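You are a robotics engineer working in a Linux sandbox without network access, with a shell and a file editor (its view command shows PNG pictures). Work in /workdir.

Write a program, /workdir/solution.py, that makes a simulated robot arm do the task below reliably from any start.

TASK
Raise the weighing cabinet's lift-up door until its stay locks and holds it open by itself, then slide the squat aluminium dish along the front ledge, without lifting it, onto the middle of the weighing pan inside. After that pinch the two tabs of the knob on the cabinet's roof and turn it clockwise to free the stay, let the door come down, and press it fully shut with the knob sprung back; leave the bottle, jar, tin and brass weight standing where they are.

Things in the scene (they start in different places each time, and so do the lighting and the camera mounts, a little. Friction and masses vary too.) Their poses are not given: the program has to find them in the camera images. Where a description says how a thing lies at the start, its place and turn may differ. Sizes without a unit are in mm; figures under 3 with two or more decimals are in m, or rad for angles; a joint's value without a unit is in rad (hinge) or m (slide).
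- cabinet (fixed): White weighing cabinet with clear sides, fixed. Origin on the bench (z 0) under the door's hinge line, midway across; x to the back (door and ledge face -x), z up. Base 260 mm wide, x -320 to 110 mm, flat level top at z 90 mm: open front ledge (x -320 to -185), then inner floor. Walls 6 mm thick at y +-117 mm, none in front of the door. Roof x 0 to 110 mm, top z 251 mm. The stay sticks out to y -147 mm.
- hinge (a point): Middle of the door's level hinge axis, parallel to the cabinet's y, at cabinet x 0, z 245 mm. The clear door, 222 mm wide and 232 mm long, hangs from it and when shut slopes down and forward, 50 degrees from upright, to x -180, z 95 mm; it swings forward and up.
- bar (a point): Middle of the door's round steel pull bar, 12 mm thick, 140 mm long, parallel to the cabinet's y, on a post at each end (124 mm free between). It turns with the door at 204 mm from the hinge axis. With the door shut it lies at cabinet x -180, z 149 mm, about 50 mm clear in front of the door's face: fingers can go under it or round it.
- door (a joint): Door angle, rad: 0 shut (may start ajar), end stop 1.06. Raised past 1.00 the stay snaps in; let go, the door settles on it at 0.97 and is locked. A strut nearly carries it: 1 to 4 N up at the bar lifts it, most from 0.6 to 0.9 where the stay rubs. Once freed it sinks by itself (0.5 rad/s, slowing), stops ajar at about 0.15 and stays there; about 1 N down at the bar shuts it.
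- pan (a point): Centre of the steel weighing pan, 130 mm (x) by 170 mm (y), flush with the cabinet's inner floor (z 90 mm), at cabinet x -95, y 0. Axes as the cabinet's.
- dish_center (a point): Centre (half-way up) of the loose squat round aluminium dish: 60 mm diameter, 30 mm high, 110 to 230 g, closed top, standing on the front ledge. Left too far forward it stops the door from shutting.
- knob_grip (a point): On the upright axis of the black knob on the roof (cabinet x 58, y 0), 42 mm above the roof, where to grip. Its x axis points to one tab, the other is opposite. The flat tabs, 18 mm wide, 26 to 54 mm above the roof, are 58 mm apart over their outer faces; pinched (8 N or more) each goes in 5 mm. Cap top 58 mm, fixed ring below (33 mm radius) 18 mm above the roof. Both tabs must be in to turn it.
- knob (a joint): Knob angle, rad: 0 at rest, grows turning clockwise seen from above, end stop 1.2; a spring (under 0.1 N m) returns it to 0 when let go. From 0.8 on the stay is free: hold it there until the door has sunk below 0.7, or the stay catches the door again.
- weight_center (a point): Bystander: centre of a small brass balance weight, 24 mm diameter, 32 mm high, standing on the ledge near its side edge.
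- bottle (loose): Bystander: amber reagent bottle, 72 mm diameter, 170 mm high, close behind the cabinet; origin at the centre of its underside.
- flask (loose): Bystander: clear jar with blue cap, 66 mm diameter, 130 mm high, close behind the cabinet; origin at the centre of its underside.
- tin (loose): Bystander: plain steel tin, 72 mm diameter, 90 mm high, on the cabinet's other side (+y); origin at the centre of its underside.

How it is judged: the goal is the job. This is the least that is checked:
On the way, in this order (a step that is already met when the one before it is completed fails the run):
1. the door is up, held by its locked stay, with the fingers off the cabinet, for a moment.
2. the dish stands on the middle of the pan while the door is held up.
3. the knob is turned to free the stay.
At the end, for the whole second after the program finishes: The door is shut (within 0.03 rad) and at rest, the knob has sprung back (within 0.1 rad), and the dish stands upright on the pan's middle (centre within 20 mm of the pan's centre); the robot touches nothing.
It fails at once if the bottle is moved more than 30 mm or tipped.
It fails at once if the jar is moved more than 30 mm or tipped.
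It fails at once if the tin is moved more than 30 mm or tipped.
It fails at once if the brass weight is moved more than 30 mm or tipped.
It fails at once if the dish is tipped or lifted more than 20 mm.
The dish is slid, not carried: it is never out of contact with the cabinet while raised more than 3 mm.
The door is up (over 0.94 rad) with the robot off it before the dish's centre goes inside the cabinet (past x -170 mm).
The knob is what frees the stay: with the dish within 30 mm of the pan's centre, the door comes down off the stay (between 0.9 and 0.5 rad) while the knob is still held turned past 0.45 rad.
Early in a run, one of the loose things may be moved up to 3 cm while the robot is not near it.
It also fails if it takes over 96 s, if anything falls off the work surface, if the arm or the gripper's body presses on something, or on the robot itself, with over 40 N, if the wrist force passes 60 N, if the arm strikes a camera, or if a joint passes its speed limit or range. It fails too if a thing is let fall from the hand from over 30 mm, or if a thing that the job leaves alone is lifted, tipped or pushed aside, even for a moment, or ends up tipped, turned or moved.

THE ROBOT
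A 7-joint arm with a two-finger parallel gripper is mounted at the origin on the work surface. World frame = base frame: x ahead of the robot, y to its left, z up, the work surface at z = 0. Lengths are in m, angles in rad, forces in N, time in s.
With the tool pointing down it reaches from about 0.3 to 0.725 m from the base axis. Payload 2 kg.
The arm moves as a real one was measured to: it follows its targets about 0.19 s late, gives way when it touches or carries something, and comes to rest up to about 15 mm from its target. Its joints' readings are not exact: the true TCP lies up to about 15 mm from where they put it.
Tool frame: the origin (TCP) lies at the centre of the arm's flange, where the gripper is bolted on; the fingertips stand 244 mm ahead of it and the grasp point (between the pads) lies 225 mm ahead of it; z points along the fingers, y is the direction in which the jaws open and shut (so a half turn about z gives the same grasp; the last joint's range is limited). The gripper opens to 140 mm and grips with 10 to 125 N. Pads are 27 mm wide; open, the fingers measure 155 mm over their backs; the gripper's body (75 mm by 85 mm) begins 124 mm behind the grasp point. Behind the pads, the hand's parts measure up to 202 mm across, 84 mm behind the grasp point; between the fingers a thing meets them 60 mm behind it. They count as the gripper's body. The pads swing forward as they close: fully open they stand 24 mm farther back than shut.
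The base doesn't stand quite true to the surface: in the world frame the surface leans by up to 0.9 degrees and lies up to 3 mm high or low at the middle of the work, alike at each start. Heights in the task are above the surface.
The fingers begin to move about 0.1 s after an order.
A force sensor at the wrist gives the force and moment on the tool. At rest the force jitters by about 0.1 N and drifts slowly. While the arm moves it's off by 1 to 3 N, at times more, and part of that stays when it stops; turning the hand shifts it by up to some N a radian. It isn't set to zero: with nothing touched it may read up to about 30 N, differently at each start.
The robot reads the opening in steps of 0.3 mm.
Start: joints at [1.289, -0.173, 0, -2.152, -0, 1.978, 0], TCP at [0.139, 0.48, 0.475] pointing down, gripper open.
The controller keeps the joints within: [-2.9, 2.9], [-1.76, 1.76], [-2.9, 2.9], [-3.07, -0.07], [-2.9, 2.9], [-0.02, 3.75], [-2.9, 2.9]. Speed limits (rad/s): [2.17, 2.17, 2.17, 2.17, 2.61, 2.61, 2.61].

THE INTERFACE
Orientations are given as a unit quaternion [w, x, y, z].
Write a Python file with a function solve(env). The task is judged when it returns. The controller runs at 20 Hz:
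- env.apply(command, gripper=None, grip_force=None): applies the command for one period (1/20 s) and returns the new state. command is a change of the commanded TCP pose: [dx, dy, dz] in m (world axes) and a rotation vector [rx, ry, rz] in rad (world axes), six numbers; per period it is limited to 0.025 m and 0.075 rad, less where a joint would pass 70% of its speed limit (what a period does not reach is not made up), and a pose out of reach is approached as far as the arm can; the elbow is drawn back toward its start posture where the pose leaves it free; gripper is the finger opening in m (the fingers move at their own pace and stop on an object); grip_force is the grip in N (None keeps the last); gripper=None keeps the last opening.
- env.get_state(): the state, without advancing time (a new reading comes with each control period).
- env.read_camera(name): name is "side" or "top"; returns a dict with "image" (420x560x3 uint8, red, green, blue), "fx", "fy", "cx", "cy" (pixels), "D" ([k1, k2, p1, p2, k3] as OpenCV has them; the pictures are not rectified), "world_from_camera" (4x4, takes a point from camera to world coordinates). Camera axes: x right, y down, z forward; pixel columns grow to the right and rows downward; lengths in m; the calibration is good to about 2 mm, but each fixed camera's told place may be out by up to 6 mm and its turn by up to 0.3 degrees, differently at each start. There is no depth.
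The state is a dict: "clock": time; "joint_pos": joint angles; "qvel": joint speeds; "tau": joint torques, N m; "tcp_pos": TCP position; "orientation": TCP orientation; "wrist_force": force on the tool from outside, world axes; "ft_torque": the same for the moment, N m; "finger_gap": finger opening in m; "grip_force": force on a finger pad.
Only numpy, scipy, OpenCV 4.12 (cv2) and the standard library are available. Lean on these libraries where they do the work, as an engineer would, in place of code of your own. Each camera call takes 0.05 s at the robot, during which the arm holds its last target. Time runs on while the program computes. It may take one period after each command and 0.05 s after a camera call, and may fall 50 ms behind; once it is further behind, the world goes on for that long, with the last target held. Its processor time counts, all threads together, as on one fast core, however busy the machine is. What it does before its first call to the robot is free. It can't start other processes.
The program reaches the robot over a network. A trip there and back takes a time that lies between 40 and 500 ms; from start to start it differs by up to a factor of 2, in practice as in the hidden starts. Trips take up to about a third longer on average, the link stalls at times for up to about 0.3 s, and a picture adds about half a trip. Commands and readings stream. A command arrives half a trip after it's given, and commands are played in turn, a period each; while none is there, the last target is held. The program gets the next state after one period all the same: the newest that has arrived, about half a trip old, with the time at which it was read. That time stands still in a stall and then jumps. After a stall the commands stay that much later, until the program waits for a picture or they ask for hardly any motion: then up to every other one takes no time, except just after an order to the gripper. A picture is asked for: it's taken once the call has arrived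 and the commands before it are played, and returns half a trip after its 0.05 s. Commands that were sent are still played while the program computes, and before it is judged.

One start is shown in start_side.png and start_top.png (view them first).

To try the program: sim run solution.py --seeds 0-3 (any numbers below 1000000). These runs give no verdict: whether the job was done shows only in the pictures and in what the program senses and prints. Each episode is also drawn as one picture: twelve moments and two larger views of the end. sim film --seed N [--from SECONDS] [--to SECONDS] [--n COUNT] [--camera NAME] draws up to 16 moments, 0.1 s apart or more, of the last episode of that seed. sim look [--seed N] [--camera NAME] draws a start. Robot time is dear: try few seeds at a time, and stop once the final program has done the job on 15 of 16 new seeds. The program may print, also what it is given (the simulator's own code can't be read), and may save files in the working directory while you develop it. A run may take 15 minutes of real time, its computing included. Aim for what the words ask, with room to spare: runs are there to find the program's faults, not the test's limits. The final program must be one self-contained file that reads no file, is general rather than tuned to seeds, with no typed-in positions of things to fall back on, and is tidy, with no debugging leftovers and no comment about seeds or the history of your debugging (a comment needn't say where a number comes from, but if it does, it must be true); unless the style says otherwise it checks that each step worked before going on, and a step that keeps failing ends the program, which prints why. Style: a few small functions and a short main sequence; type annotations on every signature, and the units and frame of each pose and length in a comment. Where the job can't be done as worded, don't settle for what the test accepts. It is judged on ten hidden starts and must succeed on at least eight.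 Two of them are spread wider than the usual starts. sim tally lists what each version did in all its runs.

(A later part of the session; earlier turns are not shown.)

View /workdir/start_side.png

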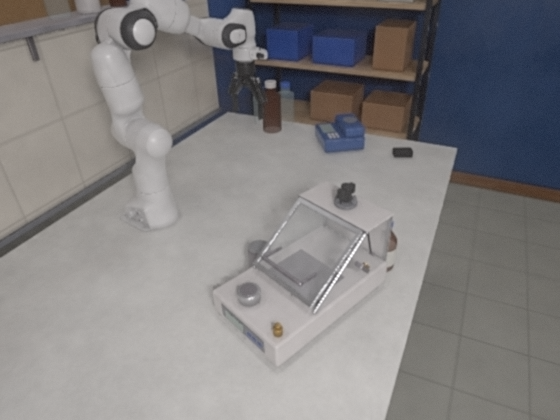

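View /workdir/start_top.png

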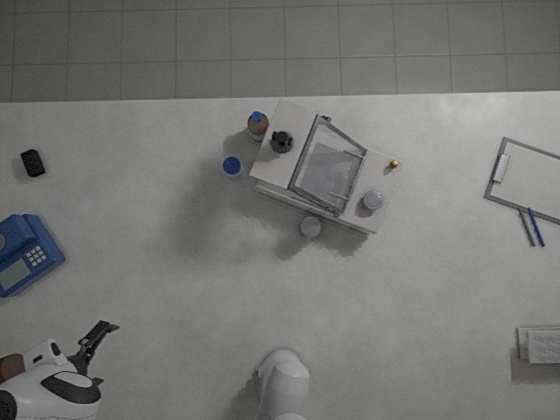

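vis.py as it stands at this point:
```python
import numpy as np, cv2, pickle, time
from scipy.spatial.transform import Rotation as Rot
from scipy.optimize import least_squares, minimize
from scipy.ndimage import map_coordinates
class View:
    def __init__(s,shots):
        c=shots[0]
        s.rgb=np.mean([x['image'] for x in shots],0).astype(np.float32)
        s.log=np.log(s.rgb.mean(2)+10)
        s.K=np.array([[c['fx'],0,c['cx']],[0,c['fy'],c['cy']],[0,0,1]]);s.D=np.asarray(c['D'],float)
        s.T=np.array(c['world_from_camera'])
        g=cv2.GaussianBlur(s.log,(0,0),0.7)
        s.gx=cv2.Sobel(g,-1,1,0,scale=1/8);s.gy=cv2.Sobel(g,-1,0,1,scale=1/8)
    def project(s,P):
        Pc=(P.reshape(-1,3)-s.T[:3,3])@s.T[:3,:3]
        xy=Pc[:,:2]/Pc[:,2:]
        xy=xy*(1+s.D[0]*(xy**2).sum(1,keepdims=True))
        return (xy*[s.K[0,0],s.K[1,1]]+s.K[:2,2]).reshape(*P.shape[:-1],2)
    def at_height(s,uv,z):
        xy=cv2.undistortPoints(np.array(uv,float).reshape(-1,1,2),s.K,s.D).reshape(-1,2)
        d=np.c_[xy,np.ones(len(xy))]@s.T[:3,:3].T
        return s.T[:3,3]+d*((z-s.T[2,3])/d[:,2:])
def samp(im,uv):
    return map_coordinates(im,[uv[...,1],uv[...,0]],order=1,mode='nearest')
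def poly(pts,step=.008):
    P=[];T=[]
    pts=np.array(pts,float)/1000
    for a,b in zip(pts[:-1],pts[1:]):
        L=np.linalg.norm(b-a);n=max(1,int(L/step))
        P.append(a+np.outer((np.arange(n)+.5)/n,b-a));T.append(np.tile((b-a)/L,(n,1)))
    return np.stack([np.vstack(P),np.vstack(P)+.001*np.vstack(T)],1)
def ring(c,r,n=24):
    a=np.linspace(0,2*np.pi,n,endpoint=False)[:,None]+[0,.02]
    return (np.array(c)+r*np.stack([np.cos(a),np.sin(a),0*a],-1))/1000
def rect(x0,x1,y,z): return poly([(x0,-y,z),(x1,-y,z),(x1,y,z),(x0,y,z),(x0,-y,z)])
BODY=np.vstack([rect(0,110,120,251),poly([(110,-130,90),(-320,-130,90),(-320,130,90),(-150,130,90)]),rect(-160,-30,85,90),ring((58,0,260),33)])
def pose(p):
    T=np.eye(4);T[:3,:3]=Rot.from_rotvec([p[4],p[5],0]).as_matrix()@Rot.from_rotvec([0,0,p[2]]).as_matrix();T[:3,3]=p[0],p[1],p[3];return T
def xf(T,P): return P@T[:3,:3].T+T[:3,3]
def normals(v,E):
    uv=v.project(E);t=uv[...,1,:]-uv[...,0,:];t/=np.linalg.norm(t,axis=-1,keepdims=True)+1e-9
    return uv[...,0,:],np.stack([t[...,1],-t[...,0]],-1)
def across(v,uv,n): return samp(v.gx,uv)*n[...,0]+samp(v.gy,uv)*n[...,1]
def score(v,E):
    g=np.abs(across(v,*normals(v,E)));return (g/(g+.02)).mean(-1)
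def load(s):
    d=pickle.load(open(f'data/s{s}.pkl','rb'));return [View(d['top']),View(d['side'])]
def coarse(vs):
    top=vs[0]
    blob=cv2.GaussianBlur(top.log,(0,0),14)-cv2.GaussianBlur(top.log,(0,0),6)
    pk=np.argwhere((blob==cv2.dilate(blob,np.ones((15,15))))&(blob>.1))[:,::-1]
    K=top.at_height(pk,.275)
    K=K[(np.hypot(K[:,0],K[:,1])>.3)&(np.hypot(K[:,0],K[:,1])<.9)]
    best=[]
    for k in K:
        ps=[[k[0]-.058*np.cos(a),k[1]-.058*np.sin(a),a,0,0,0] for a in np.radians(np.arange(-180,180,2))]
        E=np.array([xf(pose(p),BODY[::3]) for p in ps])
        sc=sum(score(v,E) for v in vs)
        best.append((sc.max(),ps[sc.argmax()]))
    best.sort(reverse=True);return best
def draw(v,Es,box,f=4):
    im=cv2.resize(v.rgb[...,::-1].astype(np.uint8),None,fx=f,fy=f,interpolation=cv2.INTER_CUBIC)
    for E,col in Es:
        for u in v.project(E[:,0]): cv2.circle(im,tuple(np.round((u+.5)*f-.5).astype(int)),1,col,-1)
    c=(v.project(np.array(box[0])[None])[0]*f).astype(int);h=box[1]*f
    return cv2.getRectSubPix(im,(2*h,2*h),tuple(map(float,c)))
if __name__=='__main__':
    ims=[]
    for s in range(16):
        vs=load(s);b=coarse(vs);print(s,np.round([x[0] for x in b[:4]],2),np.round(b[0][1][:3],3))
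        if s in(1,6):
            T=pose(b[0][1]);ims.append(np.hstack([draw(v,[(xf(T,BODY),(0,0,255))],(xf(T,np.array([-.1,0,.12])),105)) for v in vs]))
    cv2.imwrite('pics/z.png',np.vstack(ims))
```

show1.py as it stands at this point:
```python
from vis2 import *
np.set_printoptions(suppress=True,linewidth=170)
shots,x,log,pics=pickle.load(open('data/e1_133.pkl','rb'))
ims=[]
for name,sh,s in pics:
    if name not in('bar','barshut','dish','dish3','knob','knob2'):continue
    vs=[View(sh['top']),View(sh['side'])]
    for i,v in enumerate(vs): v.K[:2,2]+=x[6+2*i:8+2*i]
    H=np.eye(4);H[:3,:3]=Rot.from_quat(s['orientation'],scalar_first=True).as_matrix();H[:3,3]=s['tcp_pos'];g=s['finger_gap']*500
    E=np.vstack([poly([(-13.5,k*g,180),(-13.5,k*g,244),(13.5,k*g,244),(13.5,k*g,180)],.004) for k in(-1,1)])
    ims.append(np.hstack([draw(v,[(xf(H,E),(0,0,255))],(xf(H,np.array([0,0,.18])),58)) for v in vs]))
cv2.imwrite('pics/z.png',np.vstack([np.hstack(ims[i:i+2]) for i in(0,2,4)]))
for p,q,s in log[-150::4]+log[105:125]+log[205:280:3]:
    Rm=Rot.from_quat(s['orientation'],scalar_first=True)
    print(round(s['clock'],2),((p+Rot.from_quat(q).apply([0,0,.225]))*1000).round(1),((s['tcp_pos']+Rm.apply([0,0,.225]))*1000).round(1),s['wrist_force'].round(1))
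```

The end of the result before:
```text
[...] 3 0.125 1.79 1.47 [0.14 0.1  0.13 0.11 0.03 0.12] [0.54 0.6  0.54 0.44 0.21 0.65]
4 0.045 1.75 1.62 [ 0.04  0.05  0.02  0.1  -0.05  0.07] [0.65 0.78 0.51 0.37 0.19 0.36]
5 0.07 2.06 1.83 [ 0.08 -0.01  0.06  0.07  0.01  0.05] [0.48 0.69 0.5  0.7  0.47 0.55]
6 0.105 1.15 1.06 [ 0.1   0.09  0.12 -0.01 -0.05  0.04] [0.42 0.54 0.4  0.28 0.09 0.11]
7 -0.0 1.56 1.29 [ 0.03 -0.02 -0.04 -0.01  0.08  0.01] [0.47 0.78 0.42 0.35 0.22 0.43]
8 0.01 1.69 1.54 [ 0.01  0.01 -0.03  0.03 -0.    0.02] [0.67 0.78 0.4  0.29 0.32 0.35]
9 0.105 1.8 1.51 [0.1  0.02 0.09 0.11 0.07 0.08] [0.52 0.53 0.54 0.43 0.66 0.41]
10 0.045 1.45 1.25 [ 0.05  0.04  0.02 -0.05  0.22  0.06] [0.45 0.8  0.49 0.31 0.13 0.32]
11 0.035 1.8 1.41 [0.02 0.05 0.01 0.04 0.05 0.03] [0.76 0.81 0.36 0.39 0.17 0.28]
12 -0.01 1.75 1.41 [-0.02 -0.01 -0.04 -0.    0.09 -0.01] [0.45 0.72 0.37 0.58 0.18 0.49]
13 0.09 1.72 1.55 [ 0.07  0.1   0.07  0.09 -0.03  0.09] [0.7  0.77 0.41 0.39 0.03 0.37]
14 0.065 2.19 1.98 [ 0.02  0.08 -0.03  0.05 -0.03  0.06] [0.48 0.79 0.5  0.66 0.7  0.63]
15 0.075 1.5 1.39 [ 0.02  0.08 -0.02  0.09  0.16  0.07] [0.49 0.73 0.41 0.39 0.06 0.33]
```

```bash
cd /workdir; cat > solution.py <<'E'
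"""Open the weighing cabinet, slide the dish onto the pan, free the stay and shut the door.

Lengths are in m, angles in rad, forces in N and times in s, unless a comment says mm or px.
Frames: "world" is the robot's base; "cabinet" has its origin on the bench under the hinge, x to
the back, z up; "door" has its origin on the hinge, x down the pane, z out of its face; "tool" is
the flange, z along the fingers, y along the jaws. A pose is a 4x4 matrix. A hand pose has the
tool's axes and its origin at the grasp point.
"""
from itertools import product
from typing import Any, Callable, Iterable

import cv2
import numpy as np
from scipy.ndimage import map_coordinates
from scipy.optimize import minimize
from scipy.spatial.transform import Rotation

Array = np.ndarray

# The cabinet (m, cabinet frame) and its joints (rad).
HINGE = np.array([0.0, 0.0, 0.245])
PAN = np.array([-0.095, 0.0, 0.090])
KNOB = np.array([0.058, 0.0, 0.297])    # grasp point that keeps the fingertips above the ring
CLEAR = np.array([-0.30, 0.10, 0.41])   # way point in front of and above the raised door
BAR = np.array([0.1996, 0.0, 0.0422])   # m, door frame
DOOR_SLOPE, DOOR_HELD, DOOR_STOP = np.radians(50), 0.97, 1.06
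KNOB_TURN = 1.05

# The robot.
PERIOD = 0.05                           # s
GRASP, TIP = 0.225, 0.244               # m along tool z: grasp point, shut fingertips
SHOULDER = np.array([0.0, 0.0, 0.333])  # m, world
WRIST_BACK, WRIST_SIDE = 0.332, 0.088   # m: wrist centre behind the grasp point, and off tool z
EASY_SPAN = 0.665                       # m, shoulder to wrist with the elbow still well bent
BUMP = 25.0                             # N of unexpected force that stops a move

# Sliding the dish, which rides between the two parted fingertips.
PUSH_TILT = np.radians(54)              # from upright, so that the hand passes under the door
PUSH_GAP = 0.046                        # m between the pads
PUSH_HEIGHT = 0.027                     # m, grasp point above the floor
PUSH_LEAD = 0.038                       # m, level, from the grasp point to the dish's centre


class StepFailed(Exception):
    """A step did not do what it should."""


def require(ok: bool, why: str) -> None:
    if not ok:
        raise StepFailed(why)


# ---------------------------------------------------------------- geometry

def pose(position: Array, turn: Rotation) -> Array:
    """Pose from a position (m) and a rotation given in the same frame."""
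    matrix = np.eye(4)
    matrix[:3, :3], matrix[:3, 3] = turn.as_matrix(), position
    return matrix


def place(frame: Array, points: Array) -> Array:
    """Points (m) of a frame, expressed in the frame that its pose is given in."""
    return points @ frame[:3, :3].T + frame[:3, 3]


def shifted(frame: Array, offset: Array) -> Array:
    """The pose moved by an offset (m, in the frame that the pose is given in)."""
    return pose(offset, Rotation.identity()) @ frame


def pose_error(goal: Array, actual: Array) -> Array:
    """Shift (m) and rotation vector (rad) from one pose to another, in their common frame."""
    turn = Rotation.from_matrix(goal[:3, :3] @ actual[:3, :3].T)
    return np.r_[goal[:3, 3] - actual[:3, 3], turn.as_rotvec()]


def advanced(frame: Array, change: Array) -> Array:
    """The pose after a change of the kind that pose_error returns."""
    turn = Rotation.from_rotvec(change[3:]) * Rotation.from_matrix(frame[:3, :3])
    return pose(frame[:3, 3] + change[:3], turn)


def door_frame(angle: float) -> Array:
    """Pose of the door in the cabinet frame."""
    return pose(HINGE, Rotation.from_euler("ZY", [np.pi, np.pi / 2 - DOOR_SLOPE - angle]))


def grid(*axes: Array) -> Array:
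    """All combinations of the values, one to a row."""
    return np.stack(np.meshgrid(*axes), -1).reshape(-1, len(axes))


# ---------------------------------------------------------------- wire models
# A wire model is an (n, 2, 3) array in m: n short pieces of edge, each given by its two ends.

def wire(*corners: tuple[float, float, float]) -> Array:
    """Wire model of a polyline whose corners are in mm."""
    pieces = []
    for a, b in zip(np.array(corners[:-1]), np.array(corners[1:])):
        length = np.linalg.norm(b - a)
        along = np.arange(4, length - 2, 8)[:, None] + [-0.5, 0.5]
        pieces.append(a + along[..., None] * (b - a) / length)
    return np.vstack(pieces) / 1000


def ring(x: float, z: float, radius: float) -> Array:
    """Wire model of a level circle about (x, 0, z), all in mm."""
    a = np.linspace(0, 2 * np.pi, 28, endpoint=False)[:, None] + [-0.01, 0.01]
    return ([x, 0, z] + radius * np.stack([np.cos(a), np.sin(a), 0 * a], -1)) / 1000


def rectangle(x0: float, x1: float, y: float, z: float) -> Array:
    """Wire model of a level rectangle from x0 to x1 and from -y to y, all in mm."""
    return wire((x0, -y, z), (x1, -y, z), (x1, y, z), (x0, y, z), (x0, -y, z))


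ROOF_AND_PAN = np.vstack([rectangle(0, 111, 121, 251), rectangle(-160, -30, 85, 90)])
CABINET_EDGES = {  # cabinet frame: the edges that each camera can see
    "top": np.vstack([ROOF_AND_PAN, ring(58, 261, 34),
                      wire((-190, -130, 87), (-320, -130, 87), (-320, 130, 87), (-100, 130, 87))]),
    "side": np.vstack([ROOF_AND_PAN, wire((-320, -130, 87), (-320, -130, 8)),
                       wire((110, -130, 87), (-320, -130, 87), (-320, 130, 87), (-190, 130, 87)),
                       wire((-320, 130, 87), (-320, 130, 8), (-320, -130, 8), (110, -130, 8),
                            (110, -130, 87))]),
}
DOOR_EDGES = np.vstack([  # door frame
    wire((100, -112, 5), (233, -112, 5), (233, 112, 5), (100, 112, 5)),
    wire((100, -101, 5), (221, -101, 5), (221, 101, 5), (100, 101, 5)),
    wire((200, -70, 42), (200, 70, 42)),
    wire((160, -66, 9), (200, -66, 42)), wire((160, 66, 9), (200, 66, 42))])
DISH_EDGES = np.vstack([ring(0, 30, 24), ring(0, 15, 30)])  # about the centre of its underside


# ---------------------------------------------------------------- seeing

class Camera:
    """A fixed camera and its latest picture. Points are in the world until it is re-based."""

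    def __init__(self, env: Any, name: str) -> None:
        self.env, self.name = env, name
        shot = self.look()
        self.matrix = np.array([[shot["fx"], 0, shot["cx"]], [0, shot["fy"], shot["cy"]],
                                [0, 0, 1]])                          # px
        self.distortion = np.array(shot["D"], float)
        self.pose = np.array(shot["world_from_camera"], float)

    def look(self) -> dict[str, Any]:
        """Take a picture; keep its log brightness and that one's gradient (per px)."""
        shot = self.env.read_camera(self.name)
        self.shade = np.log(shot["image"].astype(np.float32).mean(axis=2) + 10)
        smooth = cv2.GaussianBlur(self.shade, (0, 0), 0.7)
        self.slopes = [cv2.Sobel(smooth, -1, dx, 1 - dx, scale=1 / 8) for dx in (1, 0)]
        return shot

    def project(self, points: Array) -> Array:
        """Pixels of points (m)."""
        local = place(np.linalg.inv(self.pose), points).reshape(-1, 1, 3)
        pixels, _ = cv2.projectPoints(local, np.zeros(3), np.zeros(3), self.matrix, self.distortion)
        return pixels.reshape(*points.shape[:-1], 2)

    def at_height(self, pixels: Array, z: float) -> Array:
        """Points (m) at height z that are seen at the pixels."""
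        flat = cv2.undistortPoints(pixels.reshape(-1, 1, 2), self.matrix, self.distortion)
        rays = cv2.convertPointsToHomogeneous(flat)[:, 0] @ self.pose[:3, :3].T
        return self.pose[:3, 3] + rays * (z - self.pose[2, 3]) / rays[:, 2:]

    def gradient(self, pieces: Array) -> tuple[Array, Array]:
        """The picture's gradient across (to the left of) and along pieces of edge (px)."""
        middle, way = pieces.mean(axis=-2), pieces[..., 1, :] - pieces[..., 0, :]
        u, v = np.moveaxis(way / np.linalg.norm(way, axis=-1, keepdims=True), -1, 0)
        gu, gv = (map_coordinates(s, [middle[..., 1], middle[..., 0]], order=1) for s in self.slopes)
        return gu * v - gv * u, gu * u + gv * v

    def match(self, model: Array, shift: Array | float = 0.0) -> Array:
        """How well wire models, shifted in px, lie on the picture's edges: 0 by chance, 1 at best."""
        across, along = np.abs(self.gradient(self.project(model) + shift))
        return ((across - along) / (np.hypot(across, along) + 0.02)).mean(axis=-1)


def knob_candidates(top: Camera) -> Array:
    """World positions (m) of the darkest knob-sized spots that the arm could reach."""
    blob = cv2.GaussianBlur(top.shade, (0, 0), 14) - cv2.GaussianBlur(top.shade, (0, 0), 6)
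    rows, columns = np.nonzero((blob == cv2.dilate(blob, np.ones((15, 15)))) & (blob > 0.1))
    require(len(rows) > 0, "nothing like the knob is in view")
    spots = top.at_height(np.c_[columns, rows].astype(float), 0.275)
    spots = spots[np.argsort(-blob[rows, columns])]
    return spots[np.abs(np.hypot(spots[:, 0], spots[:, 1]) - 0.6) < 0.3][:8]


def cabinet_under(knob: Array, yaw: float) -> Array:
    """World pose of a level cabinet whose knob is at a world position (m)."""
    turn = Rotation.from_euler("z", yaw)
    return pose((knob - turn.apply(KNOB)) * [1, 1, 0], turn)


def guess_cabinet(cameras: list[Camera]) -> tuple[Array, Array]:
    """Rough world pose of the cabinet, and the shift (px) of its image in each camera."""
    def plain(knob: Array, yaws: Array) -> Array:
        frames = [cabinet_under(knob, yaw) for yaw in yaws]
        return sum(c.match(np.array([place(f, CABINET_EDGES[c.name][::3]) for f in frames]))
                   for c in cameras)

    def sliding(frame: Array) -> Array:
        return np.array([c.match(place(frame, CABINET_EDGES[c.name][::2]), shifts[:, None, None])
                         for c in cameras])

    knobs, yaws = knob_candidates(cameras[0]), np.radians(np.arange(0, 360, 3))
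    require(len(knobs) > 0, "nothing like the knob is within reach")
    shifts = grid(np.arange(-8.0, 9), np.arange(-8.0, 9))
    scores = np.array([plain(knob, yaws) for knob in knobs])
    frames = [cabinet_under(knobs[k], yaws[scores[k].argmax()] + extra)
              for k in np.argsort(-scores.max(axis=1))[:2] for extra in np.linspace(-0.1, 0.1, 9)]
    best = max(frames, key=lambda frame: sliding(frame).max(axis=1).sum())
    return best, shifts[sliding(best).argmax(axis=1)]


def find_cabinet(cameras: list[Camera]) -> Array:
    """World pose of the cabinet. Corrects the cameras and re-bases them on the cabinet frame."""
    def unpack(x: Array) -> tuple[Array, Array]:
        return advanced(guess, x[:6] * [0.003, 0.003, 0.003, 0.01, 0.01, 0.01]), x[6:].reshape(2, 2)

    def cost(x: Array) -> float:
        frame, shifts = unpack(x)
        fit = sum(c.match(place(frame, CABINET_EDGES[c.name]), s) for c, s in zip(cameras, shifts))
        return 0.002 * np.sum(x[2:5] ** 2) + 0.0005 * np.sum(shifts ** 2) - fit

    for camera in cameras:
        camera.look()
    guess, first_shifts = guess_cabinet(cameras)
    result = minimize(cost, np.r_[np.zeros(6), first_shifts.ravel()], method="L-BFGS-B",
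                      jac="3-point", options={"maxiter": 30})
    require(result.fun < -0.6, "the cabinet was not found in the pictures")
    cabinet, shifts = unpack(result.x)
    for camera, shift in zip(cameras, shifts):
        camera.matrix[:2, 2] += shift
        camera.pose = np.linalg.inv(cabinet) @ camera.pose
    return cabinet


def door_angle(cameras: list[Camera]) -> float:
    """The door's angle in the cameras' latest pictures."""
    angles = np.arange(-0.02, 1.08, 0.01)
    models = np.array([place(door_frame(angle), DOOR_EDGES) for angle in angles])
    return float(angles[sum(c.match(models) for c in cameras).argmax()])


def find_dish(cameras: list[Camera], near: Array, span: tuple[float, float]) -> Array:
    """Centre of the dish's underside (m, cabinet frame), within +-span (m) in x and y of near."""
    for (dx, dy), step in ((span, 0.003), ((0.003, 0.003), 0.001)):
        spots = near + grid(np.arange(-dx, dx, step), np.arange(-dy, dy, step), np.zeros(1))
        scores = sum(c.match(DISH_EDGES + spots[:, None, None]) for c in cameras)
        near = spots[scores.argmax()]
    require(scores.max() > 0.3, "the dish was not found in the pictures")
    return near


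def pad_outlines(camera: Camera, hand: Array, gap: float) -> Array:
    """Pieces (px) of the two pads' outlines, pad on their right, for a hand in the cabinet frame."""
    tip = TIP - GRASP - 0.024 * (gap / 0.14) ** 2  # m ahead of the grasp point
    pieces = []
    for side in (-1, 1):
        corners = np.array(list(product((tip, tip - 0.045), (-0.0135, 0.0135),
                                        (side * gap / 2, side * (gap / 2 + 0.008)))))[:, [1, 2, 0]]
        pixels = camera.project(place(hand, corners))
        hull = cv2.convexHull(pixels.astype(np.float32), returnPoints=False).ravel()
        for a, b in zip(hull, np.roll(hull, -1)):
            if min(a, b) < 4:  # the pad's root has no outline
                along = np.linspace(0.15, 0.85, 6)[:, None, None] + [[-0.01], [0.01]]
                pieces.append(pixels[a] + along * (pixels[b] - pixels[a]))
    return np.vstack(pieces)


def hand_offset(cameras: list[Camera], hand: Array, gap: float) -> Array:
    """Where the dark pads are seen, less where the hand pose puts them (m, cabinet frame)."""
    offsets = np.zeros((1, 3))
    for span, step in ((0.024, 0.003), (0.003, 0.00075)):
        axis = np.arange(-span, span + step / 2, step)
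        offsets = offsets + grid(axis, axis, axis)
        scores = -0.03 * np.sum((offsets / 0.01) ** 2, axis=1)
        for camera in cameras:
            shifts = camera.project(hand[:3, 3] + offsets) - camera.project(hand[:3, 3])
            across, along = camera.gradient(pad_outlines(camera, hand, gap) + shifts[:, None, None])
            scores += (across / (np.hypot(across, along) + 0.1)).mean(axis=1)
        offsets = offsets[[scores.argmax()]]
    require(scores.max() > 0.2 * len(cameras), "the fingers were not found in the pictures")
    return offsets[0]


# ---------------------------------------------------------------- moving

class Arm:
    """Moves the hand along poses in the cabinet frame, allowing for the arm's errors."""

    def __init__(self, env: Any, cabinet: Array) -> None:
        self.env, self.cabinet = env, cabinet
        self.state = env.get_state()
        self.bias = np.zeros(3)       # m, cabinet frame: hand as seen less hand as read
        self.trim = np.zeros(6)       # m and rad, cabinet frame: makes up for joint friction
        self.flange = self.read_flange()
        self.goal = self.hand()

    def read_flange(self) -> Array:
        """World pose of the TCP, as read."""
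        turn = Rotation.from_quat(self.state["orientation"], scalar_first=True)
        return pose(self.state["tcp_pos"], turn)

    def hand(self) -> Array:
        """Best estimate of the hand pose."""
        flange = np.linalg.inv(self.cabinet) @ self.read_flange()
        return shifted(flange, GRASP * flange[:3, 2] + self.bias)

    def force(self) -> Array:
        """Force on the tool (N, cabinet frame), with the sensor's unknown zero in it."""
        return self.cabinet[:3, :3].T @ self.state["wrist_force"]

    def step(self, goal: Array, gap: float | None = None) -> None:
        """Command a hand pose, and a finger gap (m) if given, for one period."""
        aim = advanced(goal, self.trim)
        flange = self.cabinet @ shifted(aim, -GRASP * aim[:3, 2] - self.bias)
        self.state = self.env.apply(pose_error(flange, self.flange), gripper=gap, grip_force=30.0)
        self.goal, self.flange = goal, flange

    def wait(self, duration: float) -> None:
        for _ in range(round(duration / PERIOD)):
            self.step(self.goal)

    def set_gap(self, gap: float) -> float:
        """Order a finger gap (m) and return the gap at which the fingers come to rest."""
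        gaps = []
        while len(gaps) < 12 or (np.ptp(gaps[-7:]) > 0.0005 and len(gaps) < 60):
            self.step(self.goal, None if gaps else gap)
            gaps.append(self.state["finger_gap"])
        return gaps[-1]

    def follow(self, path: Callable[[float], Array], duration: float, straight: bool = False) -> None:
        """Ease along path(0..1). On a straight path, steer out the error across it."""
        zero = self.force()
        way = path(1.0)[:3, 3] - path(0.0)[:3, 3]
        for t in np.linspace(0, 1, round(duration / PERIOD) + 1)[1:]:
            if straight:
                error = pose_error(self.goal, self.hand())[:3]
                self.correct(np.r_[error - way * (error @ way) / (way @ way), 0, 0, 0])
            self.step(path(t * t * (3 - 2 * t)))
            require(np.linalg.norm(self.force() - zero) < BUMP, "the hand ran into something")

    def correct(self, error: Array) -> None:
        """One period of integral action on a pose error (m, rad)."""
        self.trim = np.clip(self.trim + 0.09 * error, -np.repeat([0.025, 0.1], 3),
                            np.repeat([0.025, 0.1], 3))

    def move(self, goal: Array, speed: float = 0.25, straight: bool = False) -> None:
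        """Go to a hand pose along a line, at a mean speed in m/s."""
        start, change = self.goal, pose_error(goal, self.goal)
        duration = max(np.linalg.norm(change[:3]) / speed, np.linalg.norm(change[3:]) / 0.7, 0.5)
        self.follow(lambda t: advanced(start, t * change), duration, straight)

    def settle(self) -> None:
        """Let the free hand arrive, then work off what is left of its error."""
        self.wait(0.35)
        for _ in range(30):
            error = pose_error(self.goal, self.hand())
            if np.linalg.norm(error[:3]) < 0.002:
                break
            self.correct(error)
            self.step(self.goal)
        require(np.linalg.norm(error[:3]) < 0.008, "the hand did not reach its place")

    def calibrate(self, cameras: list[Camera]) -> None:
        """Take pictures and correct the bias by where the fingers are in them."""
        self.wait(0.4)
        for camera in cameras:
            camera.look()
        self.state = self.env.get_state()
        offset = hand_offset(cameras, self.hand(), self.state["finger_gap"])
        self.bias += offset
        self.goal = shifted(self.goal, offset)

    def span(self, hand: Array) -> float:
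        """Least distance (m) from shoulder to wrist centre that a hand pose needs."""
        world = self.cabinet @ hand
        x, y, z = world[:3, :3].T @ (SHOULDER - world[:3, 3])
        return float(np.hypot(np.hypot(x, y) - WRIST_SIDE, z + WRIST_BACK))

    def easiest(self, options: Iterable[float], poses: Callable[[float], list[Array]]) -> float:
        """The first option whose hand poses are all in easy reach, or else the one nearest to it."""
        return min(options, key=lambda o: max(EASY_SPAN, *map(self.span, poses(o))))


def pinch_pose(point: Array, tilt: float = 0.0, lean: float = 0.0, back: float = 0.0) -> Array:
    """Hand pose `back` m short of a point (m, cabinet frame), jaws square to the hinge.

    From straight down, tilt points the fingers toward +x and lean toward -y.
    """
    turn = Rotation.from_euler("YXZ", [-tilt, np.pi - lean, np.pi / 2])
    return pose(point - turn.apply([0, 0, back]), turn)


def bar_pose(angle: float, lean: float, back: float = 0.0) -> Array:
    """Hand pose (cabinet frame) for the bar at a door angle; it turns partly with the door."""
    return pinch_pose(place(door_frame(angle), BAR), 0.62 - 0.45 * angle, lean, back)


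def push_pose(dish: Array, heading: float, back: float = 0.0, up: float = 0.0) -> Array:
    """Hand pose (cabinet frame) at a dish (m, underside), or `back` m behind and `up` m above it."""
    offset = Rotation.from_euler("z", heading).apply([-PUSH_LEAD - back, 0, PUSH_HEIGHT + up])
    return pose(dish + offset, Rotation.from_euler("ZY", [heading, np.pi - PUSH_TILT]))


# ---------------------------------------------------------------- the job

def see_door(cameras: list[Camera]) -> float:
    """The door's angle in fresh pictures."""
    for camera in cameras:
        camera.look()
    return door_angle(cameras)


def grip_bar(arm: Arm, cameras: list[Camera], angle: float) -> float:
    """Take hold of the bar of a door at a low angle; returns the hand's lean."""
    lean = arm.easiest(np.arange(0.15, 0.6, 0.05), lambda o: [bar_pose(DOOR_STOP, o, 0.05)])
    arm.step(arm.goal, 0.044)
    arm.move(bar_pose(angle, lean, 0.08))
    arm.calibrate(cameras)
    arm.move(bar_pose(angle, lean), 0.07, straight=True)
    arm.settle()
    if not 0.008 < arm.set_gap(0.0) < 0.017:
        release_bar(arm)
        raise StepFailed("the fingers did not close on the bar")
    return lean


def release_bar(arm: Arm) -> None:
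    """Open the fingers and draw them back."""
    arm.set_gap(0.044)
    arm.move(shifted(arm.goal, -0.06 * arm.goal[:3, 2]), 0.08)


def swing_to_stop(arm: Arm, lean: float, start: float, stop: float, firmness: float) -> None:
    """Swing the held door to an end stop, and on until the stop pushes back with `firmness` N."""
    sense, zero = np.sign(stop - start), arm.force()
    arm.follow(lambda t: bar_pose(start + t * (stop - start), lean), 0.7 + 3 * abs(stop - start))
    way = sense * np.cross([0, 1, 0], place(door_frame(stop), BAR) - HINGE) / np.linalg.norm(BAR)
    at_stop = arm.goal
    for _ in range(45):
        if (zero - arm.force()) @ way > firmness:
            break
        arm.step(shifted(arm.goal, 0.001 * way))
    arm.move(at_stop)


def raise_door(arm: Arm, cameras: list[Camera], angle: float) -> None:
    lean = grip_bar(arm, cameras, angle)
    swing_to_stop(arm, lean, angle, DOOR_STOP, 9.0)
    arm.move(bar_pose(DOOR_HELD + 0.02, lean))
    release_bar(arm)
    arm.move(pinch_pose(CLEAR, 0.4, lean))
    arm.wait(0.3)
    angle = see_door(cameras)
    require(angle > DOOR_HELD - 0.07, f"the door did not stay up (it is at {angle:.2f} rad)")


def push_heading(arm: Arm, dish: Array) -> float:
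    """Heading (cabinet frame) of the fingers: toward the pan, but from the robot's side if far."""
    to_pan = np.arctan2(PAN[1] - dish[1], PAN[0] - dish[0])
    return arm.easiest(min(to_pan / 2, 0.0) - np.arange(0, 0.9, 0.05),
                       lambda o: [push_pose(dish, o, 0.04, 0.05)])


def slide_dish(arm: Arm, cameras: list[Camera], dish: Array) -> None:
    heading = push_heading(arm, dish)
    arm.step(arm.goal, PUSH_GAP)
    arm.move(push_pose(dish, heading, 0.05, 0.05))
    arm.calibrate(cameras)
    dish = find_dish(cameras, dish, (0.04, 0.04))
    arm.move(push_pose(dish, heading, 0.035, 0.04), 0.1)
    arm.move(push_pose(dish, heading, 0.03), 0.06, straight=True)
    arm.settle()
    arm.move(push_pose(dish, heading), 0.04, straight=True)
    arm.move(push_pose(PAN, heading), 0.045, straight=True)
    arm.settle()
    arm.move(push_pose(PAN, heading, 0.03, 0.015), 0.06)
    arm.move(push_pose(PAN * [1, 0, 1], heading, 0.19, 0.06), 0.15)
    arm.wait(0.3)
    for camera in cameras:
        camera.look()
    miss = np.linalg.norm(find_dish(cameras, PAN, (0.05, 0.05)) - PAN)
    require(miss < 0.015, f"the dish is {1000 * miss:.0f} mm from the pan's centre")


def free_stay(arm: Arm, cameras: list[Camera]) -> None:
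    def turned(angle: float) -> Array:
        return advanced(pinch_pose(KNOB), np.r_[0, 0, 0, 0, 0, -angle])

    lean = arm.easiest(np.arange(0, 0.5, 0.05), lambda o: [pinch_pose(KNOB, 0, o, 0.06)])
    above = pinch_pose(KNOB, 0, lean, 0.06)
    arm.step(arm.goal, 0.09)
    arm.move(above)
    arm.calibrate(cameras[1:])
    arm.move(turned(0), 0.06, straight=True)
    arm.settle()
    gap = arm.set_gap(0.0)
    require(0.044 < gap < 0.051, f"the knob's tabs did not go in (gap {1000 * gap:.0f} mm)")
    arm.move(turned(KNOB_TURN))
    arm.wait(2.0)
    angle = see_door(cameras[1:])
    arm.move(turned(0))
    arm.wait(0.2)
    arm.set_gap(0.09)
    arm.move(above, 0.08)
    require(angle < 0.45, "the door did not come down")


def shut_door(arm: Arm, cameras: list[Camera]) -> None:
    arm.move(pinch_pose(np.array([-0.14, 0.03, 0.34]), 0.3, 0.2))
    angle = see_door(cameras)
    lean = grip_bar(arm, cameras, angle)
    swing_to_stop(arm, lean, angle, 0.0, 7.0)
    release_bar(arm)
    arm.move(shifted(arm.goal, np.array([-0.05, 0.05, 0.08])))
    arm.wait(0.3)
    angle = see_door(cameras)
    print("final", angle)


def solve(env: Any) -> None:
    try:
        cameras = [Camera(env, "top"), Camera(env, "side")]
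        arm = Arm(env, find_cabinet(cameras))
        dish = find_dish(cameras, np.array([-0.255, 0.0, PAN[2]]), (0.055, 0.11))
        angle = door_angle(cameras)
        arm.step(arm.goal, 0.044)
        arm.move(pinch_pose(np.array([-0.05, 0.13, 0.42]), 0.2, 0.2), 0.25)
        raise_door(arm, cameras, angle)
        slide_dish(arm, cameras, dish)
        arm.move(pinch_pose(CLEAR, 0.4, 0.2))
        free_stay(arm, cameras)
        shut_door(arm, cameras)
    except StepFailed as failure:
        print(f"Stopped: {failure}.")
E
cat > off.py <<'E'
import pickle,time,numpy as np,cv2,solution as S
np.set_printoptions(suppress=True,linewidth=190,precision=3)
class Fake:
    def __init__(s,d): s.d=d
    def read_camera(s,n): return s.d[n][0]
def setup(d):
    e=Fake(d);c=[S.Camera(e,'top'),S.Camera(e,'side')];return e,c,S.find_cabinet(c)
def tile(c,d,ms,ctr,h=50,f=4):
    im=cv2.resize(d[c.name][0]['image'][...,::-1],None,fx=f,fy=f,interpolation=cv2.INTER_CUBIC)
    for m in ms:
        for u in (c.project(m) if m.shape[-1]==3 else m).mean(1): cv2.circle(im,tuple(np.round((u+.5)*f-.5).astype(int)),1,(0,0,255),-1)
    return cv2.getRectSubPix(im,(2*h*f,2*h*f),tuple(map(float,c.project(np.array(ctr))*f)))
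if __name__=='__main__':
  ims=[]
  for s in range(16):
    d=pickle.load(open(f'data/s{s}.pkl','rb'));t=time.process_time();e,c,T=setup(d);t1=time.process_time()
    p=S.find_dish(c,np.array([-.255,0,.09]),(.055,.11));t2=time.process_time();a=S.door_angle(c)
    print(s,T[:3,3],T[:3,2],round(np.arctan2(T[1,0],T[0,0]),3),p,[x.match(S.DISH_EDGES+p).round(2) for x in c],round(a,2),np.array([t1-t,t2-t1,time.process_time()-t2]))
    ims.append(np.hstack([tile(x,d,[S.DISH_EDGES+p],p,22,5) for x in c]))
  cv2.imwrite('pics/z.png',np.vstack([np.hstack(ims[i*4:i*4+4]) for i in range(4)]));ims=[]
  for f in('133','113'):
    shots,x,log,pics=pickle.load(open(f'data/e1_{f}.pkl','rb'));e,c,T=setup(shots)
    for name,sh,st in pics:
        e.d=sh;[x.look() for x in c];e.get_state=lambda:st;arm=S.Arm(e,T);H=arm.hand();t=time.process_time()
        try:o=S.hand_offset(c if name[:3] not in('bar','kno') else c[1:],H,st['finger_gap'])
        except S.StepFailed: print(name,'fail');continue
        print(name,o*1000,H[:3,3],time.process_time()-t)
        ims.append(np.hstack([tile(x,sh,[S.pad_outlines(x,S.shifted(H,o),st['finger_gap'])],H[:3,3],28,4) for x in c]))
  ims+=[ims[0]*0]*4;cv2.imwrite('pics/k.png',np.vstack([np.hstack(ims[i*4:i*4+4]) for i in range(len(ims)//4)]))
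E
python3 off.py
```

View /workdir/pics/z.png

View /workdir/pics/k.png

```text
0 [ 0.664 -0.006 -0.002] [-0.    -0.013  1.   ] 0.959 [-0.266  0.018  0.09 ] [np.float64(0.41), np.float64(0.54)] 0.09 [2.248 0.574 0.019]
1 [ 0.556  0.031 -0.001] [-0.    -0.005  1.   ] 1.569 [-0.26   0.007  0.09 ] [np.float64(0.47), np.float64(0.41)] 0.15 [2.138 0.502 0.019]
2 [ 0.643 -0.067 -0.002] [ 0.003 -0.009  1.   ] 1.022 [-0.27   0.079  0.09 ] [np.float64(0.31), np.float64(0.48)] 0.05 [2.206 0.515 0.019]
3 [ 0.651 -0.096  0.004] [-0.01  -0.019  1.   ] 1.324 [-0.253  0.049  0.09 ] [np.float64(0.25), np.float64(0.52)] 0.17 [2.117 0.469 0.019]
4 [ 0.642  0.087 -0.003] [-0.011 -0.018  1.   ] 1.003 [-0.255 -0.005  0.09 ] [np.float64(0.45), np.float64(0.54)] 0.08 [2.383 0.561 0.02 ]
5 [ 0.676 -0.023 -0.002] [-0.004 -0.014  1.   ] 1.134 [-0.278  0.003  0.09 ] [np.float64(0.53), np.float64(0.5)] 0.09 [2.256 0.539 0.021]
6 [ 0.629 -0.017 -0.   ] [-0.005  0.     1.   ] 1.195 [-0.238  0.023  0.09 ] [np.float64(0.3), np.float64(0.55)] 0.08 [2.587 0.514 0.019]
7 [0.618 0.05  0.004] [-0.007 -0.011  1.   ] 1.096 [-0.245  0.024  0.09 ] [np.float64(0.37), np.float64(0.53)] -0.02 [2.351 0.461 0.018]
8 [ 0.573  0.15  -0.003] [-0.003  0.003  1.   ] 1.468 [-0.253 -0.018  0.09 ] [np.float64(0.3), np.float64(0.4)] 0.01 [1.853 0.497 0.018]
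9 [ 0.65   0.128 -0.002] [-0.    -0.015  1.   ] 1.456 [-0.242  0.054  0.09 ] [np.float64(0.22), np.float64(0.5)] 0.14 [2.353 0.513 0.024]
10 [ 0.669 -0.021  0.001] [-0.01  -0.023  1.   ] 1.042 [-0.248  0.008  0.09 ] [np.float64(0.43), np.float64(0.45)] 0.05 [2.31  0.519 0.018]
11 [0.651 0.134 0.002] [-0.002 -0.009  1.   ] 0.982 [-0.264  0.042  0.09 ] [np.float64(0.34), np.float64(0.37)] 0.06 [2.198 0.504 0.02 ]
12 [ 0.523  0.029 -0.   ] [-0.01  -0.015  1.   ] 1.07 [-0.249 -0.005  0.09 ] [np.float64(0.27), np.float64(0.46)] 0.06 [2.202 0.521 0.02 ]
13 [0.653 0.113 0.001] [-0.007 -0.003  1.   ] 1.121 [-0.253  0.01   0.09 ] [np.float64(0.21), np.float64(0.44)] 0.12 [1.948 0.525 0.018]
14 [ 0.551  0.118 -0.005] [ 0.001 -0.002  1.   ] 1.522 [-0.268  0.002  0.09 ] [np.float64(0.38), np.float64(0.53)] 0.08 [3.177 0.532 0.02 ]
15 [0.646 0.03  0.   ] [-0.01  -0.005  1.   ] 0.988 [-0.254  0.059  0.09 ] [np.float64(0.3), np.float64(0.42)] 0.06 [2.44  0.433 0.016]
bar [8.25 2.25 8.25] [-0.204 -0.001  0.246] 0.1596396600000034
barshut [8.25 0.75 7.5 ] [-0.203  0.002  0.247] 0.1402359060000009
dish [9.75 2.25 6.  ] [-0.305  0.026  0.222] 0.08160469300000273
dish2 [9.75 1.5  6.75] [-0.312  0.031  0.171] 0.07688487900000496
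dish3 [9.   2.25 6.75] [-0.256  0.031  0.208] 0.07647024900000332
knob [0.75 4.5  5.25] [ 0.049 -0.002  0.341] 0.03849409000000037
knob2 [-0.    9.75  9.  ] [ 0.049 -0.003  0.34 ] 0.03838677899999965
table [8.25 0.75 4.5 ] [-0.253  0.25   0.046] 0.07537447800000052
touch [ 8.25 -0.    5.25] [-0.254  0.249  0.015] 0.07621282800000273
bar [0.75 3.   3.75] [-0.2    0.001  0.251] 0.15996582400000392
barshut [1.5  3.75 1.5 ] [-0.199  0.001  0.25 ] 0.13141084200000108
dish [ 4.5   7.5  -2.25] [-0.301  0.029  0.222] 0.08149846299999552
dish2 [ 4.5   7.5  -3.75] [-0.308  0.034  0.172] 0.08118343299999964
dish3 [ 4.5   7.5  -2.25] [-0.251  0.029  0.212] 0.0815509329999955
knob [-5.25  6.    1.5 ] [ 0.054 -0.005  0.344] 0.04092761100000075
knob2 [-5.25  7.5   3.  ] [ 0.055 -0.005  0.344] 0.04270921199999833
table [ 2.25  6.75 -4.5 ] [-0.247  0.252  0.047] 0.08367847400000272
touch [ 1.5   6.75 -4.5 ] [-0.248  0.253  0.02 ] 0.0838395950000006
```

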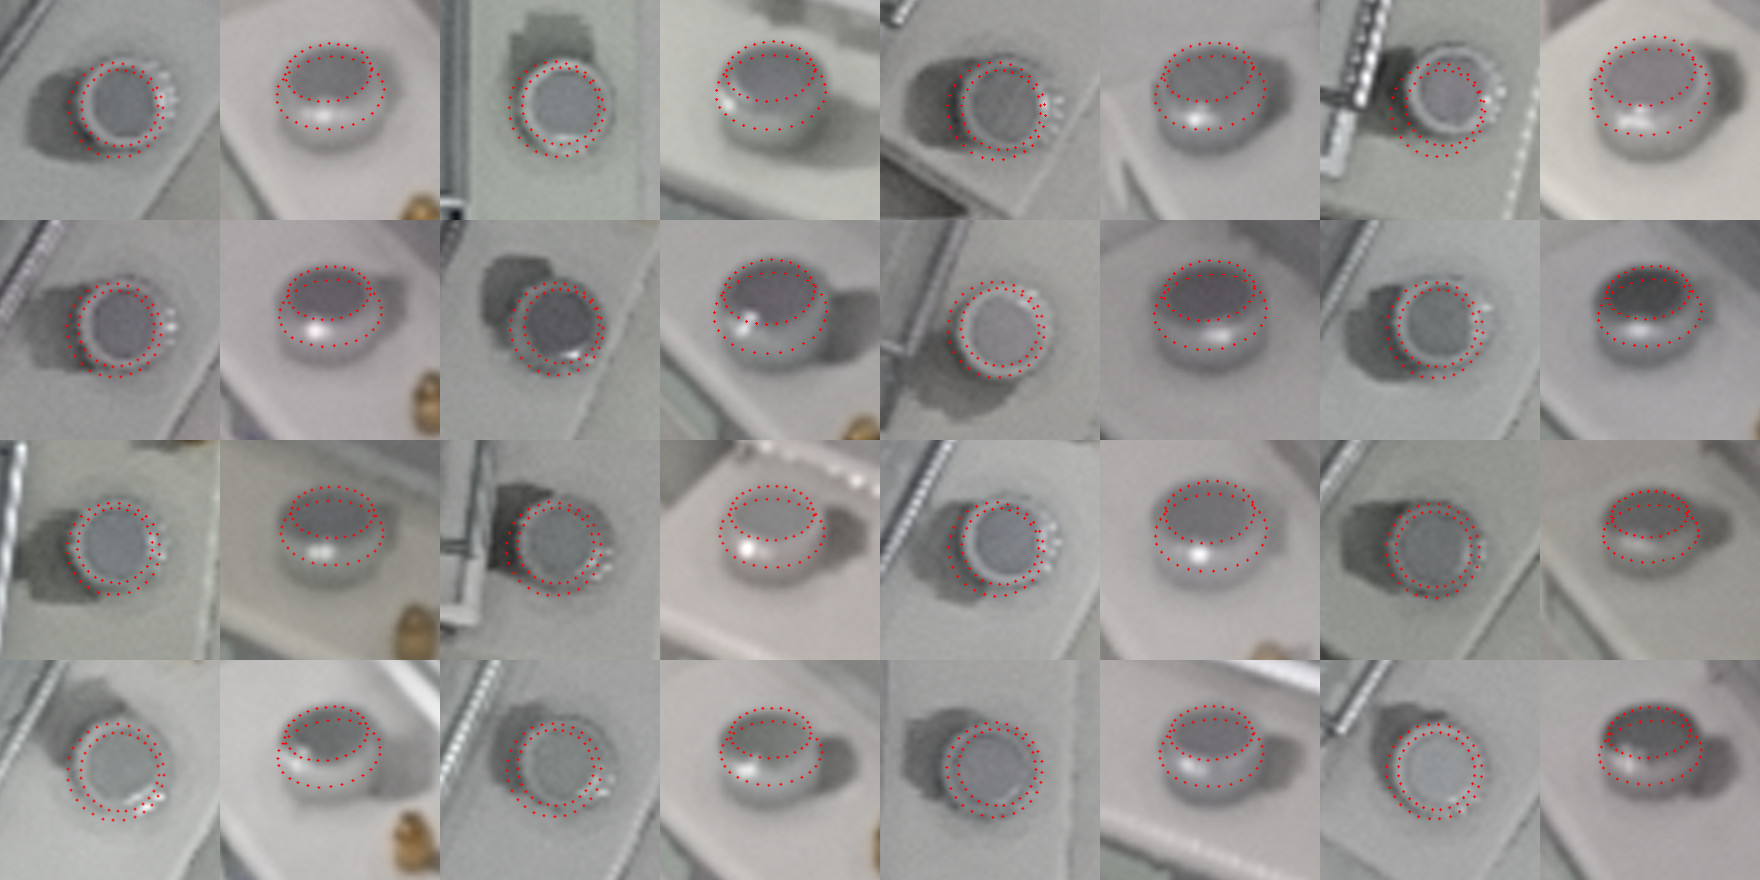

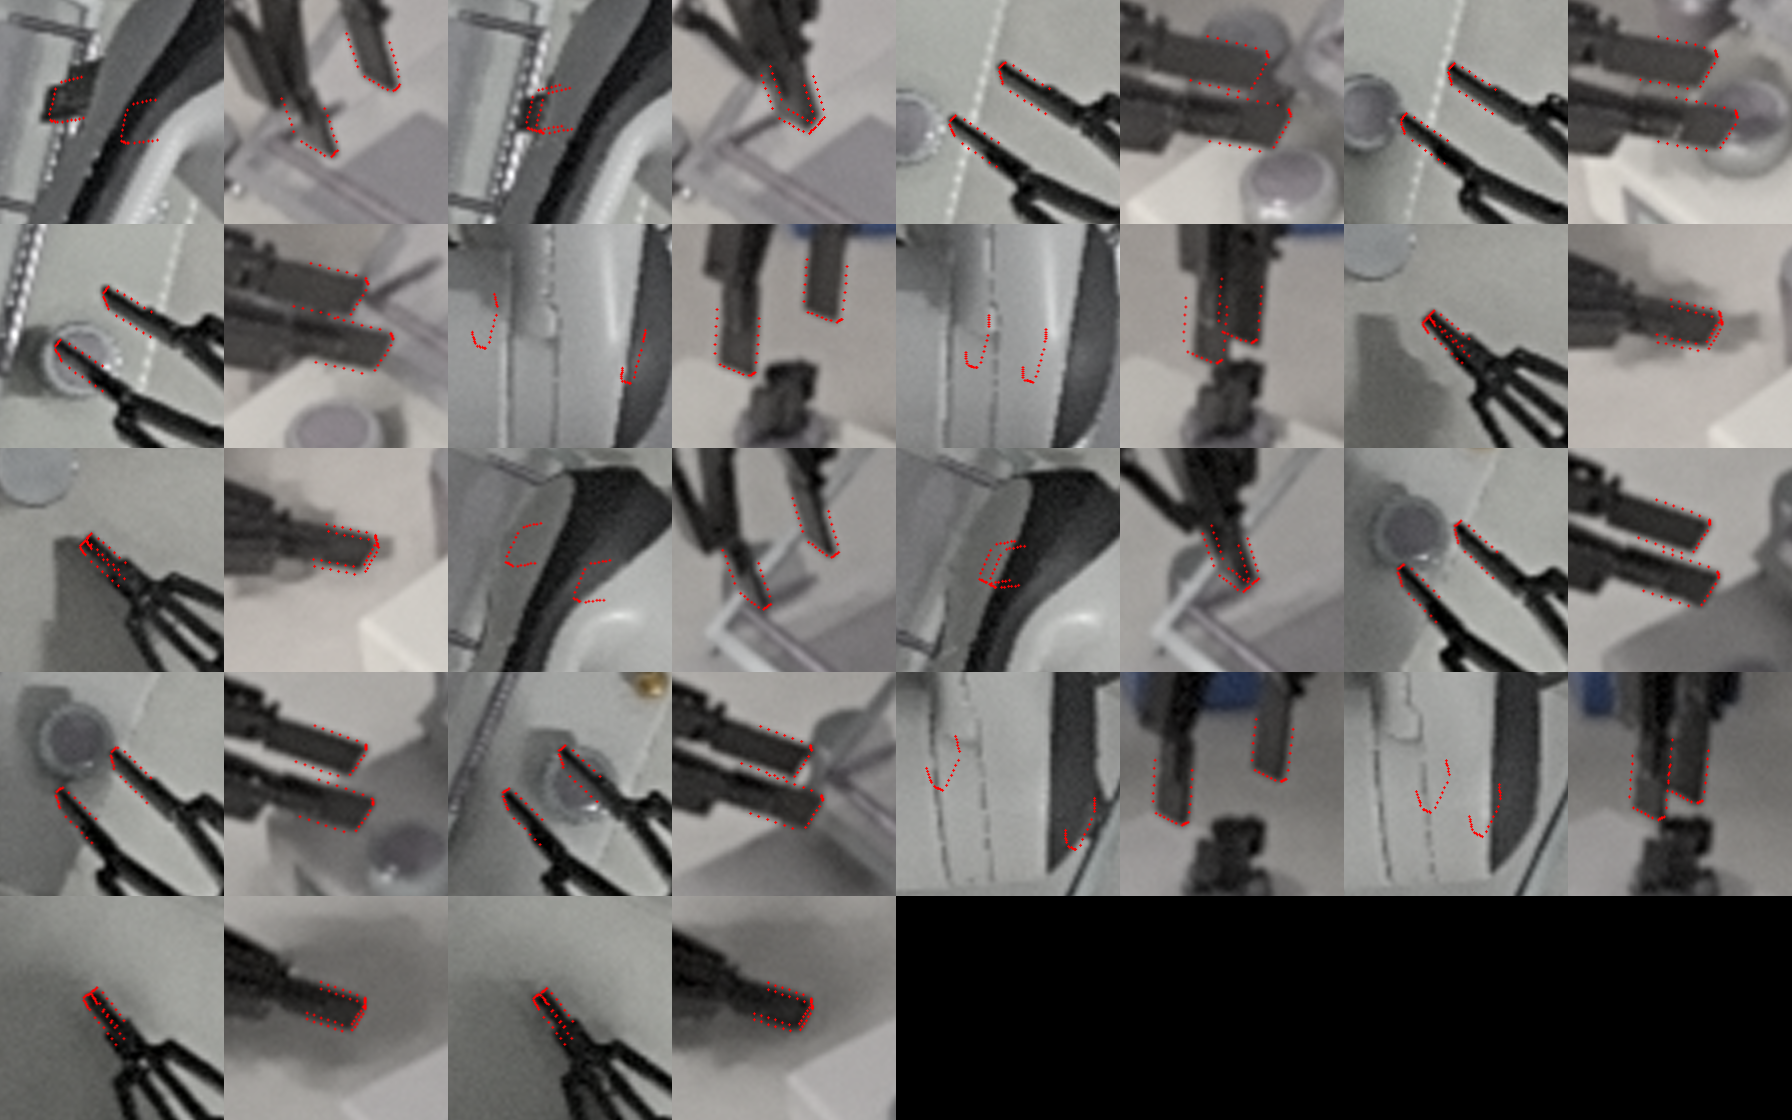

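```bash
cd /workdir; cat > t5.py <<'E'
from off import *
C=[]
for s in range(16):
    d=pickle.load(open(f'data/s{s}.pkl','rb'));e,c,T=setup(d);C.append((c,S.find_dish(c,np.array([-.255,0,.09]),(.055,.11))))
G=S.grid(np.arange(-.008,.008,.001),np.arange(-.008,.008,.001),np.zeros(1))
for z in(28,30,32):
  for r in(19,20,21,22,23,24):
    o=[];dd=[]
    for c,p in C:
        sc=[]
        for x in c:
            a,b=x.gradient(x.project(S.ring(0,z,r)+(p+G)[:,None,None]));sc.append((-a/(np.hypot(a,b)+.03)).mean(1))
        o.append([q.max() for q in sc]+[sum(sc).max()]);dd.append(G[sc[0].argmax()]-G[sc[1].argmax()])
    print(z,r,np.mean(o,0),np.min(o,0),np.mean(dd,0)*1000,np.std(dd,0)*1000)
E
python3 t5.py
```

```text
28 19 [0.44  0.604 0.922] [0.083 0.472 0.38 ] [-2.062 -6.312  0.   ] [4.175 4.51  0.   ]
28 20 [0.469 0.64  0.989] [0.086 0.536 0.393] [-3.438 -4.062  0.   ] [4.541 5.425 0.   ]
28 21 [0.481 0.667 1.032] [0.076 0.589 0.496] [-3.438 -5.062  0.   ] [4.373 5.19  0.   ]
28 22 [0.465 0.685 1.031] [0.025 0.617 0.579] [-3.25 -5.5   0.  ] [4.235 5.05  0.   ]
28 23 [0.421 0.695 0.991] [0.007 0.63  0.618] [-2.625 -5.125  0.   ] [4.371 5.278 0.   ]
28 24 [0.355 0.698 0.924] [0.046 0.616 0.644] [-2.5   -5.188  0.   ] [4.228 5.388 0.   ]
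30 19 [0.444 0.607 0.966] [0.083 0.473 0.42 ] [-0.875 -4.375  0.   ] [3.951 4.484 0.   ]
30 20 [0.47  0.642 1.035] [0.089 0.539 0.482] [-1.5  -2.25  0.  ] [4.596 5.391 0.   ]
30 21 [0.481 0.669 1.076] [0.074 0.591 0.552] [-1.75  -3.062  0.   ] [4.507 4.993 0.   ]
30 22 [0.463 0.685 1.071] [0.018 0.618 0.579] [-1.5   -3.312  0.   ] [4.047 4.87  0.   ]
30 23 [0.418 0.695 1.029] [-0.002  0.629  0.626] [-1.25  -2.812  0.   ] [4.395 5.247 0.   ]
30 24 [0.352 0.698 0.968] [0.039 0.615 0.674] [-0.875 -3.125  0.   ] [3.967 5.314 0.   ]
32 19 [0.448 0.609 1.002] [0.084 0.474 0.52 ] [ 0.375 -2.562  0.   ] [3.533 4.344 0.   ]
32 20 [0.472 0.644 1.069] [0.091 0.542 0.579] [-0.437 -1.313  0.   ] [4.015 4.482 0.   ]
32 21 [0.481 0.67  1.103] [0.069 0.592 0.628] [-0.187 -1.25   0.   ] [4.447 4.71  0.   ]
32 22 [0.462 0.686 1.095] [0.009 0.62  0.619] [ 0.187 -0.938  0.   ] [3.988 4.854 0.   ]
32 23 [0.416 0.695 1.052] [-0.012  0.63   0.589] [ 0.437 -0.75   0.   ] [4.107 5.142 0.   ]
32 24 [0.35  0.698 0.99 ] [0.033 0.615 0.62 ] [ 0.375 -1.25   0.   ] [3.998 5.154 0.   ]
```

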